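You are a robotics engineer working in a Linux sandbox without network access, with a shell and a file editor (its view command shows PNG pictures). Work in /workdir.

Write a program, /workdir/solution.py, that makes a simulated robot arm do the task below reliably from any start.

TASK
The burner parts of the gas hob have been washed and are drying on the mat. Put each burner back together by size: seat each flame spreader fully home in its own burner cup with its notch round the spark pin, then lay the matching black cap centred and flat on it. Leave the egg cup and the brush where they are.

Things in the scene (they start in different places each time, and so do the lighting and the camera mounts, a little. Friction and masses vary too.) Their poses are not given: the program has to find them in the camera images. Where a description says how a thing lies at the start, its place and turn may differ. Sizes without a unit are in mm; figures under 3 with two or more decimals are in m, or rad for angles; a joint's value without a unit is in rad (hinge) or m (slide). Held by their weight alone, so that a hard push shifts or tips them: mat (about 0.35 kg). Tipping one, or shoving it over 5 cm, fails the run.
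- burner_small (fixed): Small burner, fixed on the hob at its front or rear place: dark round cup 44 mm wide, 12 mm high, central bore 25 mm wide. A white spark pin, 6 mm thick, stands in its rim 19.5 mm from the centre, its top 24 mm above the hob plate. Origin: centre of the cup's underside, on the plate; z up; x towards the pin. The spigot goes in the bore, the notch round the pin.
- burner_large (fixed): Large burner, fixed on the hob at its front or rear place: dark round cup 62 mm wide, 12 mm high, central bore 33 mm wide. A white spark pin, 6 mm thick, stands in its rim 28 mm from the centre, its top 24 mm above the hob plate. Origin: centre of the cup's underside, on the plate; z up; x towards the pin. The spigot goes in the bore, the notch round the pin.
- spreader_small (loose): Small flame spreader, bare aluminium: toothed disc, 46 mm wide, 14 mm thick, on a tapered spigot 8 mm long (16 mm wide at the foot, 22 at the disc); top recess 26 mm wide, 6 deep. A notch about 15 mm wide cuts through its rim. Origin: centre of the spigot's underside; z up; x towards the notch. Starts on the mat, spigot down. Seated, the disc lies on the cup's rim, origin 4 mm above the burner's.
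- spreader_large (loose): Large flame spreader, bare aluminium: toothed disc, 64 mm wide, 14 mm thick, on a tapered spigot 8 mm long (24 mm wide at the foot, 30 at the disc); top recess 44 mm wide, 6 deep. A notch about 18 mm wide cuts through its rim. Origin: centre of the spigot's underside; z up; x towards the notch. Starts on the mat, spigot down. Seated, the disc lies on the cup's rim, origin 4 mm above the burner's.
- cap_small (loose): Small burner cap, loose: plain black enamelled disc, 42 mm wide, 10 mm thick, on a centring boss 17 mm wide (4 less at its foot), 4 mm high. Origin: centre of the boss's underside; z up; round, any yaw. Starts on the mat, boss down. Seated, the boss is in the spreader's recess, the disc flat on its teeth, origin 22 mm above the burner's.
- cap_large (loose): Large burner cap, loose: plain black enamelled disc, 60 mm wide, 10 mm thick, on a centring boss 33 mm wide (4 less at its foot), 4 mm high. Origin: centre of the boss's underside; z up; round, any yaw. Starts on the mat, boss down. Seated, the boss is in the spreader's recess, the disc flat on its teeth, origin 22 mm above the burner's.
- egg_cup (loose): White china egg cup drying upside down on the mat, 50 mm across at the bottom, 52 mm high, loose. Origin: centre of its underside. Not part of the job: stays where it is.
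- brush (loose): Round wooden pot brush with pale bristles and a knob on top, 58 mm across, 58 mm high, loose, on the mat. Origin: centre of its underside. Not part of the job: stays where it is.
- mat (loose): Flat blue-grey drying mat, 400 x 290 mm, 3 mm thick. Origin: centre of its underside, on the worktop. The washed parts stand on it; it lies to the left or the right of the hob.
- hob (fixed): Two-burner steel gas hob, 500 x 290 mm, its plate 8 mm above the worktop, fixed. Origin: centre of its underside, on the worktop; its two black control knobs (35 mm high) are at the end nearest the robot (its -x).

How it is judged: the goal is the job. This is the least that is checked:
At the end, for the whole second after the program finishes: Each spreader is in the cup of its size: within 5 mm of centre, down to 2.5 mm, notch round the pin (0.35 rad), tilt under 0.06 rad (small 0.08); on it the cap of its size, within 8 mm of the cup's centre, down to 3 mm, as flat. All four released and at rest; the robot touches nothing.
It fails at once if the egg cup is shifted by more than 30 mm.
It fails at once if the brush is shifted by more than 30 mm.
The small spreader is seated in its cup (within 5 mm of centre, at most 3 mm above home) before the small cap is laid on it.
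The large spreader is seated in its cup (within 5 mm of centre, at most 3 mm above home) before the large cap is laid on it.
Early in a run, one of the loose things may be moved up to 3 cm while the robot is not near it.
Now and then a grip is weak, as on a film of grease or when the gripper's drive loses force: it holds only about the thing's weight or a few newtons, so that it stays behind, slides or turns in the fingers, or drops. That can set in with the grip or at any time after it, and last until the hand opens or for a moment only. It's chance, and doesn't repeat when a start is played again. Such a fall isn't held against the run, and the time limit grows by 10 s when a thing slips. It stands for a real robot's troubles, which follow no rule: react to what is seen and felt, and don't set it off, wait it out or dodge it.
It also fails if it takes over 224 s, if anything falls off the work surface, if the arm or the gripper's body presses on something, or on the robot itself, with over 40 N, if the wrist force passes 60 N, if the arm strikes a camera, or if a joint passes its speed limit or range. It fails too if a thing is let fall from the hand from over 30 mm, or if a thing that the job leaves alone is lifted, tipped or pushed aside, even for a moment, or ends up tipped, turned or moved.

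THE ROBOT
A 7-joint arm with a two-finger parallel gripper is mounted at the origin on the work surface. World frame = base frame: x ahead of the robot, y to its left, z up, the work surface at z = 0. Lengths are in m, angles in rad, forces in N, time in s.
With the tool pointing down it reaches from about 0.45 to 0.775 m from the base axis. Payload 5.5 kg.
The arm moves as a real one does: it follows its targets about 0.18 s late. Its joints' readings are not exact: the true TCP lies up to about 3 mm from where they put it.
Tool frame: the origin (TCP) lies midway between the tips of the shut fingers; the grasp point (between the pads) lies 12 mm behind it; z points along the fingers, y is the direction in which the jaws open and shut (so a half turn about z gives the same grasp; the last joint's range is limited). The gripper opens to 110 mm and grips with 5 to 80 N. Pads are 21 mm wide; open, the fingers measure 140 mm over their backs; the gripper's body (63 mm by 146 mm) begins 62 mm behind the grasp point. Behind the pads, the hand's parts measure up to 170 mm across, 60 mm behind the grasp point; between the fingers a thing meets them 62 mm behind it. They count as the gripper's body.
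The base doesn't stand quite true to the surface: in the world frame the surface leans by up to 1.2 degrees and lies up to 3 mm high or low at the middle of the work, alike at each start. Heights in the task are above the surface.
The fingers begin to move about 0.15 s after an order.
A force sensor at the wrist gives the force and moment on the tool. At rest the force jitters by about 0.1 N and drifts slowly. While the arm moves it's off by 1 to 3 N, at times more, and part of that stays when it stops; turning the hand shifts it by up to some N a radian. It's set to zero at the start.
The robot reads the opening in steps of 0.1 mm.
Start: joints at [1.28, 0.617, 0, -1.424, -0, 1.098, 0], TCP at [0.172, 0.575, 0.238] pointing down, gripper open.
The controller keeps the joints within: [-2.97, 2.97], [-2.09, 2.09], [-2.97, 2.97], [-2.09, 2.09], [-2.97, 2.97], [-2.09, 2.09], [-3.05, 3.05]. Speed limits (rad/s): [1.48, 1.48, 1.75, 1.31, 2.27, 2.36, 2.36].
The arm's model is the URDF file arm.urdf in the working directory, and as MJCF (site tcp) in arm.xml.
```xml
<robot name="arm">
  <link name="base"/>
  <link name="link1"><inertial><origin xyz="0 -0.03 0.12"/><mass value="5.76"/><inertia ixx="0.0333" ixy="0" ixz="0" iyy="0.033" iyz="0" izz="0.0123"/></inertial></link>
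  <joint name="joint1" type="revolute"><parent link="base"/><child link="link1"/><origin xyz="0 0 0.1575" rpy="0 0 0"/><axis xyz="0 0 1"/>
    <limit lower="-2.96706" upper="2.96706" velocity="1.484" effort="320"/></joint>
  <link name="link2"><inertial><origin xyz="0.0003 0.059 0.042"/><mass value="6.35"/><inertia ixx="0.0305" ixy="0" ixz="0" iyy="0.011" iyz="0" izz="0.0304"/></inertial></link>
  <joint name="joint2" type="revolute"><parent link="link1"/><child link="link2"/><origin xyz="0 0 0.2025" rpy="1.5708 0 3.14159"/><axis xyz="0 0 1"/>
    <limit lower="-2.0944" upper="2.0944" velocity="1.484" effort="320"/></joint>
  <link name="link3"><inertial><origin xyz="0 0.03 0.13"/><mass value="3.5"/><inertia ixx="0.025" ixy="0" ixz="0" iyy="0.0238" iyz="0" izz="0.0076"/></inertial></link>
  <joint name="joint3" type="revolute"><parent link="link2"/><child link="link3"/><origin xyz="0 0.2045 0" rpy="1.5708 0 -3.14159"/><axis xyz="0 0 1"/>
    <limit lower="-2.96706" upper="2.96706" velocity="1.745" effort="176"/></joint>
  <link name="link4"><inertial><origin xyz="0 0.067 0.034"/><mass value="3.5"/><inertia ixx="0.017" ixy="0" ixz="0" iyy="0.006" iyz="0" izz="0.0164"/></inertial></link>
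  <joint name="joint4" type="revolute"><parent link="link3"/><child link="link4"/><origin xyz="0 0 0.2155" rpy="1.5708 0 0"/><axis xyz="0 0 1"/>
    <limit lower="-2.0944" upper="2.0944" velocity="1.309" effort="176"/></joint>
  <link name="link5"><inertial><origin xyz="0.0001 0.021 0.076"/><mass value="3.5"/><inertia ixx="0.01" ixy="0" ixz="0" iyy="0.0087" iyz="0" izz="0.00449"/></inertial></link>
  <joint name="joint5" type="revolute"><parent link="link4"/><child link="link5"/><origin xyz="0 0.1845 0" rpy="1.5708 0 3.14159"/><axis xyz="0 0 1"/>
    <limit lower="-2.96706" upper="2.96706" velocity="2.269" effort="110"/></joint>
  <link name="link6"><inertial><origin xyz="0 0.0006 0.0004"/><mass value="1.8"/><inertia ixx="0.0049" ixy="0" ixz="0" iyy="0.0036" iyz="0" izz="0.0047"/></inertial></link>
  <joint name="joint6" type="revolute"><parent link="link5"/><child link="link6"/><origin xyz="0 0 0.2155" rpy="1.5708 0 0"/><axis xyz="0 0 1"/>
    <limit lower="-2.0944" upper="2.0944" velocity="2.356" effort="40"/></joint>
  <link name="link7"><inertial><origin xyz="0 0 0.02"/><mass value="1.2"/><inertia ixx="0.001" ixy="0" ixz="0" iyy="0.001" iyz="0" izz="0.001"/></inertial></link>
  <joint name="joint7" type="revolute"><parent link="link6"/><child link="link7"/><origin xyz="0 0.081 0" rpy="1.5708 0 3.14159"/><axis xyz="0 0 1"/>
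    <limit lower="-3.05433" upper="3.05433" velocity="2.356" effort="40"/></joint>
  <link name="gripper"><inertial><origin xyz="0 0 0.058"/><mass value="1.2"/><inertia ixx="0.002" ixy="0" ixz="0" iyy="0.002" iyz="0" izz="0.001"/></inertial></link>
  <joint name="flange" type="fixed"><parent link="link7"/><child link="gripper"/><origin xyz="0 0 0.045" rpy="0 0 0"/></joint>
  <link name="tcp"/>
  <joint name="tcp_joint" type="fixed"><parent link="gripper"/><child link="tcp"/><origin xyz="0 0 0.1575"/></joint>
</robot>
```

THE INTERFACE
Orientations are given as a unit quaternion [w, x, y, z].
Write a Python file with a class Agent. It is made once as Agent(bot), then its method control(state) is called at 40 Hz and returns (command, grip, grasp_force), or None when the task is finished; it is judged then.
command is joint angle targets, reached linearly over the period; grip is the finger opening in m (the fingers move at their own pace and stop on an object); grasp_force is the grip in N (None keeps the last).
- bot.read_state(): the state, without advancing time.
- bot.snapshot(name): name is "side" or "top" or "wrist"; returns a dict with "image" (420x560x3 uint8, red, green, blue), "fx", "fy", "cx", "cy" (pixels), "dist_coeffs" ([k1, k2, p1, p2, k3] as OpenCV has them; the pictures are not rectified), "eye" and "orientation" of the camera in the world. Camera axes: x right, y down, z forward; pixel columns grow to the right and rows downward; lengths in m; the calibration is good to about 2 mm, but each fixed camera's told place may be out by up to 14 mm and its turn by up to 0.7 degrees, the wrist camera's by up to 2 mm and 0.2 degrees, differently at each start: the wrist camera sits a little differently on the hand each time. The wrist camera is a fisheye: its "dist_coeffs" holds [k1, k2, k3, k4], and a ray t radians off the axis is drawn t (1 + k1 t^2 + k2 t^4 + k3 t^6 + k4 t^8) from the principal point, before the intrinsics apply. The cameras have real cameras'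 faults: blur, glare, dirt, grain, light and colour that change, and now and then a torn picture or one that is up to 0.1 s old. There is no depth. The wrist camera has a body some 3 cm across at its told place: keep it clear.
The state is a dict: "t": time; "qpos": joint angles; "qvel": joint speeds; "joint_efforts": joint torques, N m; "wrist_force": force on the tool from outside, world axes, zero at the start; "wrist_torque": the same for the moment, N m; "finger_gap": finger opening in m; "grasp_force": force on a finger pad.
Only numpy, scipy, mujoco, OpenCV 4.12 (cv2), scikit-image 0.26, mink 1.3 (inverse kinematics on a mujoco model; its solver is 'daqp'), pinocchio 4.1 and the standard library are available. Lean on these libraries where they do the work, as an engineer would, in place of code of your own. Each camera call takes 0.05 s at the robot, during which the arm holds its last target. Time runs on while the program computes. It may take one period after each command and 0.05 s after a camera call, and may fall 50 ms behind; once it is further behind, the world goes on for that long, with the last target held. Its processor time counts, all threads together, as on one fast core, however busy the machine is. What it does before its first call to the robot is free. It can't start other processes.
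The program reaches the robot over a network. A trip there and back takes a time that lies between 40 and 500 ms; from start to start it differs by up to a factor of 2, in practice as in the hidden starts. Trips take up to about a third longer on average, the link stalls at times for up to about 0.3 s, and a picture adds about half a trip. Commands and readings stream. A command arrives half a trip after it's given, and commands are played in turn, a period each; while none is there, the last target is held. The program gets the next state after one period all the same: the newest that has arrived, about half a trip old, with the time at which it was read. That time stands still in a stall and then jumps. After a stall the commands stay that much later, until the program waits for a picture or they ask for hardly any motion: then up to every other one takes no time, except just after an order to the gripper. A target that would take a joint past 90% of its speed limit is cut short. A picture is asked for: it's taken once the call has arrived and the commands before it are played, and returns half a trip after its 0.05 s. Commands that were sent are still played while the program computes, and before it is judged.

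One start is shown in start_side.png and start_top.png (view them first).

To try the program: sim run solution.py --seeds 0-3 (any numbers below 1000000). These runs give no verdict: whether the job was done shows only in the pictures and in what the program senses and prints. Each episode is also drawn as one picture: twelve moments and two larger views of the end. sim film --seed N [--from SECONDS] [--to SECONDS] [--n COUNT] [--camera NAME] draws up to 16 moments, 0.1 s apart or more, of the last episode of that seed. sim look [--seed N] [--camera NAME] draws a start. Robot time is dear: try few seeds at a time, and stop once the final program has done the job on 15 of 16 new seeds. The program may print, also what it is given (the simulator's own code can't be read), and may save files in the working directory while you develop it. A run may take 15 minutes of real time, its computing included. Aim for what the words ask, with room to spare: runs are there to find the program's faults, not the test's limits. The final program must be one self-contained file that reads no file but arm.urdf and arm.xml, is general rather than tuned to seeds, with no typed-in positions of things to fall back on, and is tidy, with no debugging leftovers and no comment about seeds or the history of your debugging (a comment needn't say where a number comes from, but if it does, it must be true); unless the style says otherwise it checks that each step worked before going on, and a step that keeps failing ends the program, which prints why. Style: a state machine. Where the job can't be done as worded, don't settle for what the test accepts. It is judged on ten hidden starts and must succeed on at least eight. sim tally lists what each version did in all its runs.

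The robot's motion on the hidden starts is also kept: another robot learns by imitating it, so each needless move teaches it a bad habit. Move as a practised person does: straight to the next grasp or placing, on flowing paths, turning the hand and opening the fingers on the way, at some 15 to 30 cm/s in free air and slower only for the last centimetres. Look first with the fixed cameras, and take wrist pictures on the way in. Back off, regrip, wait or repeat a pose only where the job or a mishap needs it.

View /workdir/start_side.png

View /workdir/start_top.png

```bash
cd /workdir; ls -la; cat arm.xml; sim --help; nproc; free -g; python -V
```

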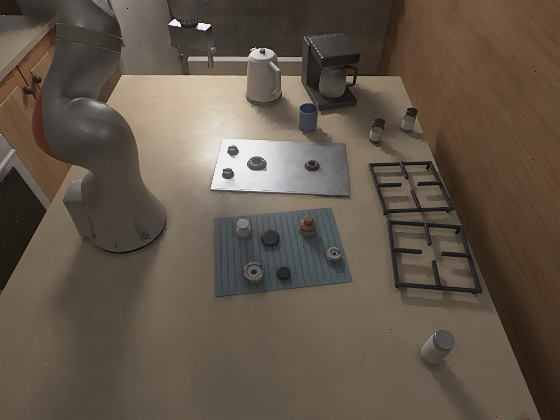

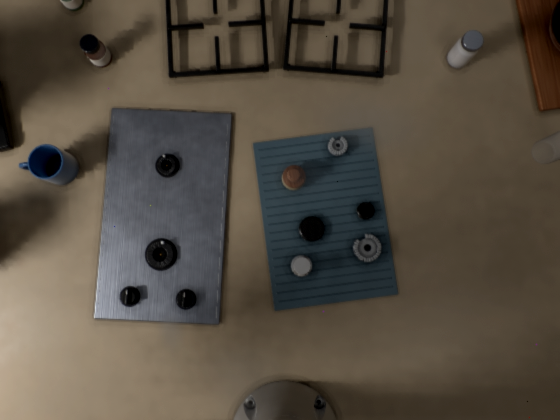

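```text
total 512
drwxr-xr-x  3 agent agent   4096 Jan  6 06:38 .
drwxr-xr-x 23 root  root    4096 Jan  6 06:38 ..
-rw-r--r--  1 agent agent   3287 Jan  1  1970 arm.urdf
-rw-r--r--  1 agent agent   2241 Jan  1  1970 arm.xml
drwxr-xr-x  2 agent agent   4096 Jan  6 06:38 pics
-rw-r--r--  1 agent agent 282556 Jan  1  1970 start_side.png
-rw-r--r--  1 agent agent 219074 Jan  1  1970 start_top.png
<mujoco model="arm">
  <compiler angle="radian" eulerseq="XYZ"/>
  <worldbody>
    <body name="link1" pos="0 0 0.1575" euler="0 0 0">
      <joint name="joint1" axis="0 0 1" range="-2.96706 2.96706" armature="6.61"/>
      <inertial pos="0 -0.03 0.12" mass="5.76" fullinertia="0.0333 0.033 0.0123 0 0 0"/>
      <body name="link2" pos="0 0 0.2025" euler="1.5708 0 3.14159">
        <joint name="joint2" axis="0 0 1" range="-2.0944 2.0944" armature="6.61"/>
        <inertial pos="0.0003 0.059 0.042" mass="6.35" fullinertia="0.0305 0.011 0.0304 0 0 0"/>
        <body name="link3" pos="0 0.2045 0" euler="1.5708 0 -3.14159">
          <joint name="joint3" axis="0 0 1" range="-2.96706 2.96706" armature="3.13"/>
          <inertial pos="0 0.03 0.13" mass="3.5" fullinertia="0.025 0.0238 0.0076 0 0 0"/>
          <body name="link4" pos="0 0 0.2155" euler="1.5708 0 0">
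            <joint name="joint4" axis="0 0 1" range="-2.0944 2.0944" armature="3.13"/>
            <inertial pos="0 0.067 0.034" mass="3.5" fullinertia="0.017 0.006 0.0164 0 0 0"/>
            <body name="link5" pos="0 0.1845 0" euler="1.5708 0 3.14159">
              <joint name="joint5" axis="0 0 1" range="-2.96706 2.96706" armature="1.76"/>
              <inertial pos="0.0001 0.021 0.076" mass="3.5" fullinertia="0.01 0.0087 0.00449 0 0 0"/>
              <body name="link6" pos="0 0 0.2155" euler="1.5708 0 0">
                <joint name="joint6" axis="0 0 1" range="-2.0944 2.0944" armature="0.514"/>
                <inertial pos="0 0.0006 0.0004" mass="1.8" fullinertia="0.0049 0.0036 0.0047 0 0 0"/>
                <body name="link7" pos="0 0.081 0" euler="1.5708 0 3.14159">
                  <joint name="joint7" axis="0 0 1" range="-3.05433 3.05433" armature="0.504"/>
                  <inertial pos="0 0 0.02" mass="1.2" fullinertia="0.001 0.001 0.001 0 0 0"/>
                  <body name="gripper" pos="0 0 0.045" euler="0 0 0">
                    <inertial pos="0 0 0.058" mass="1.2" diaginertia="0.002 0.002 0.001"/>
                    <site name="tcp" pos="0 0 0.1575"/>
                  </body>
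                </body>
              </body>
            </body>
          </body>
        </body>
      </body>
    </body>
  </worldbody>
</mujoco>usage: sim [-h] {run,look,film,tally} ...

positional arguments:
  {run,look,film,tally}

options:
  -h, --help            show this help message and exit
4
               total        used        free      shared  buff/cache   available
Mem:               7           0           6           0           0           7
Swap:              0           0           0
Python 3.13.15
```

```bash
cd /workdir; for c in run look film tally; do sim $c --help; done; ls pics; sim tally
```

```bash
cd /workdir; time sim look --seed 1; sim look --seed 1 --camera wrist; sim look --seed 1 --camera top; ls pics
```

```text
usage: sim run [-h] [--seeds SEEDS] [--film] program

positional arguments:
  program

options:
  -h, --help     show this help message and exit
  --seeds SEEDS
  --film
usage: sim look [-h] [--seed SEED] [--camera CAMERA]

options:
  -h, --help       show this help message and exit
  --seed SEED
  --camera CAMERA
usage: sim film [-h] [--seed SEED] [--from START] [--to STOP] [--n N]
                [--camera CAMERA]

options:
  -h, --help       show this help message and exit
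  --seed SEED
  --from START
  --to STOP
  --n N
  --camera CAMERA
usage: sim tally [-h] [program]

positional arguments:
  program

options:
  -h, --help  show this help message and exit
no runs yet
```

```text
picture: /workdir/pics/look_1.png
picture: /workdir/pics/look_2.png
picture: /workdir/pics/look_3.png
look_1.png
look_2.png
look_3.png

real	0m2.247s
user	0m0.019s
sys	0m0.010s
```

View /workdir/pics/look_1.png

View /workdir/pics/look_2.png

View /workdir/pics/look_3.png

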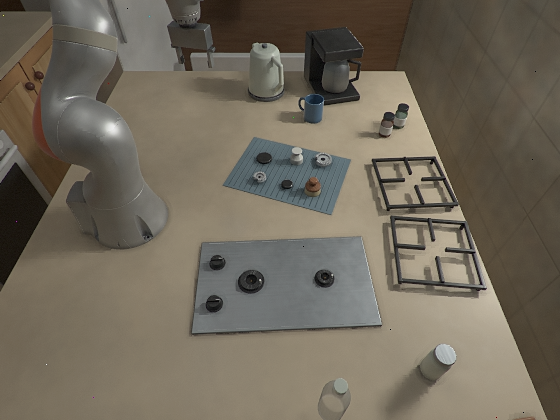

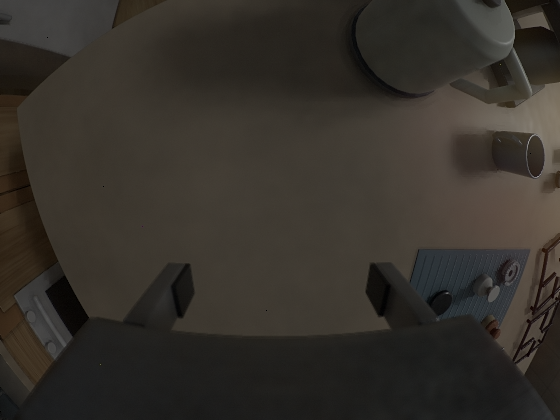

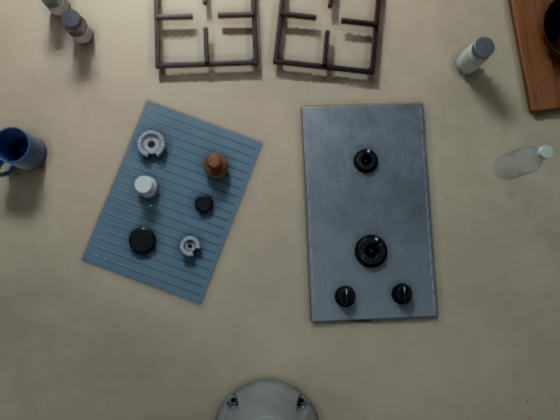

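```bash
cd /workdir; mkdir -p dev/looks; for s in $(seq 2 13); do f=$(sim look --seed $s --camera top | sed 's/picture: //'); cp $f dev/looks/top_$s.png; done
python -c "
import cv2,numpy as np
ims=[cv2.imread(f'dev/looks/top_{s}.png') for s in range(2,14)]
print(ims[0].shape)
cv2.imwrite('dev/m.png',np.vstack([np.hstack(ims[i*3:i*3+3]) for i in range(4)]))"
```

View /workdir/dev/m.png

```text
(420, 560, 3)
```

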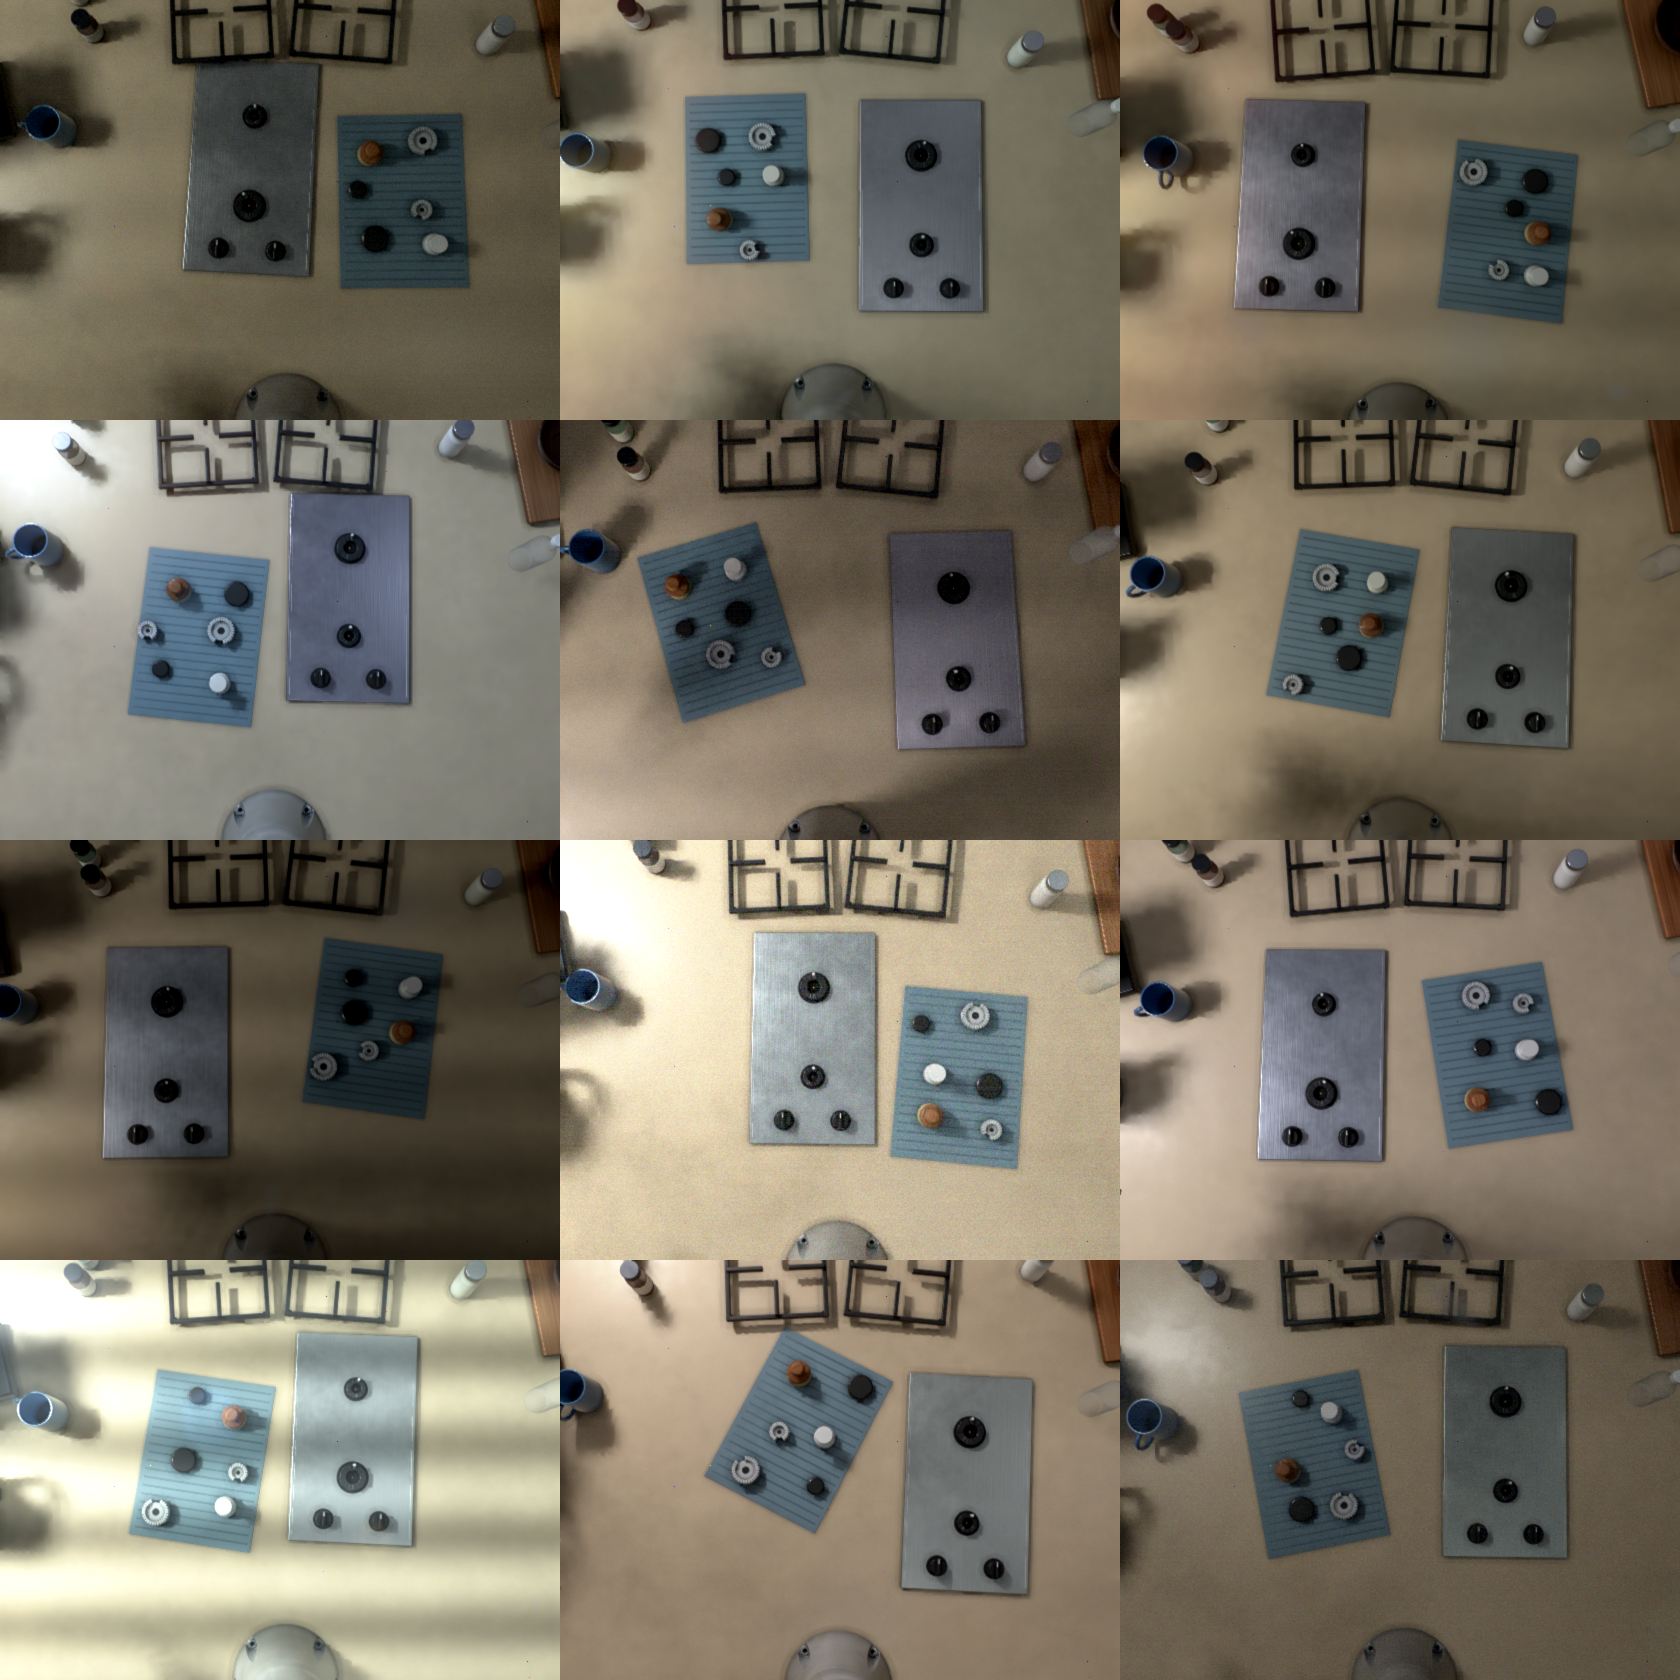

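```bash
cd /workdir; mkdir -p dev/data; cat > dev/probe0.py <<'E'
import pickle, time, os, numpy as np
class Agent:
    def __init__(s, bot):
        s.bot=bot
    def control(s, st):
        out={'st':st}
        for n in ['top','side','wrist','top','side','top']:
            t0=s.bot.read_state()['t']
            d=s.bot.snapshot(n); out.setdefault(n,[]).append(d)
            print(n,t0,s.bot.read_state()['t'])
        for n in ['top','side','wrist']: print({k:v for k,v in out[n][0].items() if k!='image'})
        print(st)
        pickle.dump(out,open('/workdir/dev/data/p0_%d.pkl'%time.time_ns(),'wb'))
        return None
E
time sim run dev/probe0.py --seeds 0-1; ls dev/data
```

```text
seed 0: ran (4.87 s)
  peaks (forces smoothed over 0.04 s; joint_speed as a share of its limit): {'wrist_N': 0.03, 'joint_speed': 0.0}
  printed:
    top 0.0 0.4
    side 0.4 0.975
    wrist 0.975 1.625
    top 1.625 2.1833
    side 2.1833 2.8417
    top 2.8417 3.375
    {'fx': 530.4833333333333, 'fy': 530.0283333333334, 'cx': 279.55833333333334, 'cy': 204.99666666666664, 'dist_coeffs': array([0., 0., 0., 0., 0.]), 'eye': array([ 0.41440459, -0.01416938,  1.24426404]), 'orientation': array([-0.03015289,  0.70834299, -0.70475784,  0.02563995])}
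    {'fx': 362.78083333333336, 'fy': 362.78083333333336, 'cx': 279.5, 'cy': 209.5, 'dist_coeffs': array([-0.,  0.,  0.,  0.,  0.]), 'eye': array([ 0.50419679, -0.74977539,  0.924198  ]), 'orientation': array([-0.34128261,  0.93962446, -0.02326409, -0.00953083])}
    {'fx': 262.08, 'fy': 262.171, 'cx': 275.7935, 'cy': 224.21749999999997, 'dist_coeffs': array([-0.02263,  0.00157, -0.00204, -0.     ]), 'eye': array([0.18949647, 0.65059373, 0.37567371]), 'orientation': array([ 0.15281752,  0.97762153, -0.14276449, -0.02283091])}
    {'t': 0.0, 'qpos': array([ 1.27999658e+00,  6.17298280e-01,  6.49195612e-06, -1.42439832e+00,
            5.25409307e-09,  1.09828963e+00,  6.37433174e-06]), 'qvel': array([-0.00374266, -0.00155426, -0.00308296, -0.00032006,  0.0015205 ,
            0.00538687,  0.00058299]), 'joint_efforts': array([-1.13342592e+00, -6.01406538e+01, -1.08731870e+00,  2.47587084e+01,
           -7.08250746e-01, -1.06366663e-02,  2.78918148e-02]), 'wrist_force': array([0., 0., 0.]), 'wrist_torque': array([-0.00244005, -0.00157832, -0.00367022]), 'grasp_force': 0.0, 'finger_gap': 0.11055}
seed 1: ran (4.81 s)
  peaks (forces smoothed over 0.04 s; joint_speed as a share of its limit): {'wrist_N': 0.03, 'joint_speed': 0.0}
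  printed:
    top 0.0 0.4
    side 0.4 0.8917
    wrist 0.8917 1.5833
    top 1.5833 2.175
    side 2.175 2.7167
    top 2.7167 3.3417
    {'fx': 530.4833333333333, 'fy': 530.0283333333334, 'cx': 279.55833333333334, 'cy': 204.99666666666664, 'dist_coeffs': array([0., 0., 0., 0., 0.]), 'eye': array([0.40344025, 0.00964803, 1.2201086 ]), 'orientation': array([-0.02468579,  0.71192405, -0.70100055,  0.03395576])}
    {'fx': 362.78083333333336, 'fy': 362.78083333333336, 'cx': 279.5, 'cy': 209.5, 'dist_coeffs': array([-0.,  0.,  0.,  0.,  0.]), 'eye': array([ 0.52083856, -0.7531553 ,  0.9206703 ]), 'orientation': array([-3.45860747e-01,  9.38187520e-01, -8.47946032e-04, -1.35573311e-02])}
    {'fx': 262.08, 'fy': 262.171, 'cx': 275.7935, 'cy': 224.21749999999997, 'dist_coeffs': array([-0.02263,  0.00157, -0.00204, -0.     ]), 'eye': array([0.18949752, 0.65059341, 0.37567556]), 'orientation': array([ 0.15281762,  0.97762151, -0.14276455, -0.02283081])}
    {'t': 0.0, 'qpos': array([ 1.28000065e+00,  6.17302004e-01,  8.24754191e-07, -1.42440236e+00,
            1.15320167e-06,  1.09830038e+00, -1.65788395e-06]), 'qvel': array([-0.00320967, -0.00020066,  0.00387091,  0.00283307,  0.00197803,
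            0.00262025,  0.00162721]), 'joint_efforts': array([-1.12936118e+00, -6.01104082e+01, -1.07277858e+00,  2.47947123e+01,
           -6.81308423e-01,  9.79731626e-04,  2.74182513e-02]), 'wrist_force': array([0., 0., 0.]), 'wrist_torque': array([ 0.00362181, -0.00828654,  0.00245166]), 'grasp_force': 0.0, 'finger_gap': 0.11055}
2 run
p0_1799217586390647035.pkl
p0_1799217587137661790.pkl

real	0m4.287s
user	0m0.019s
sys	0m0.004s
```

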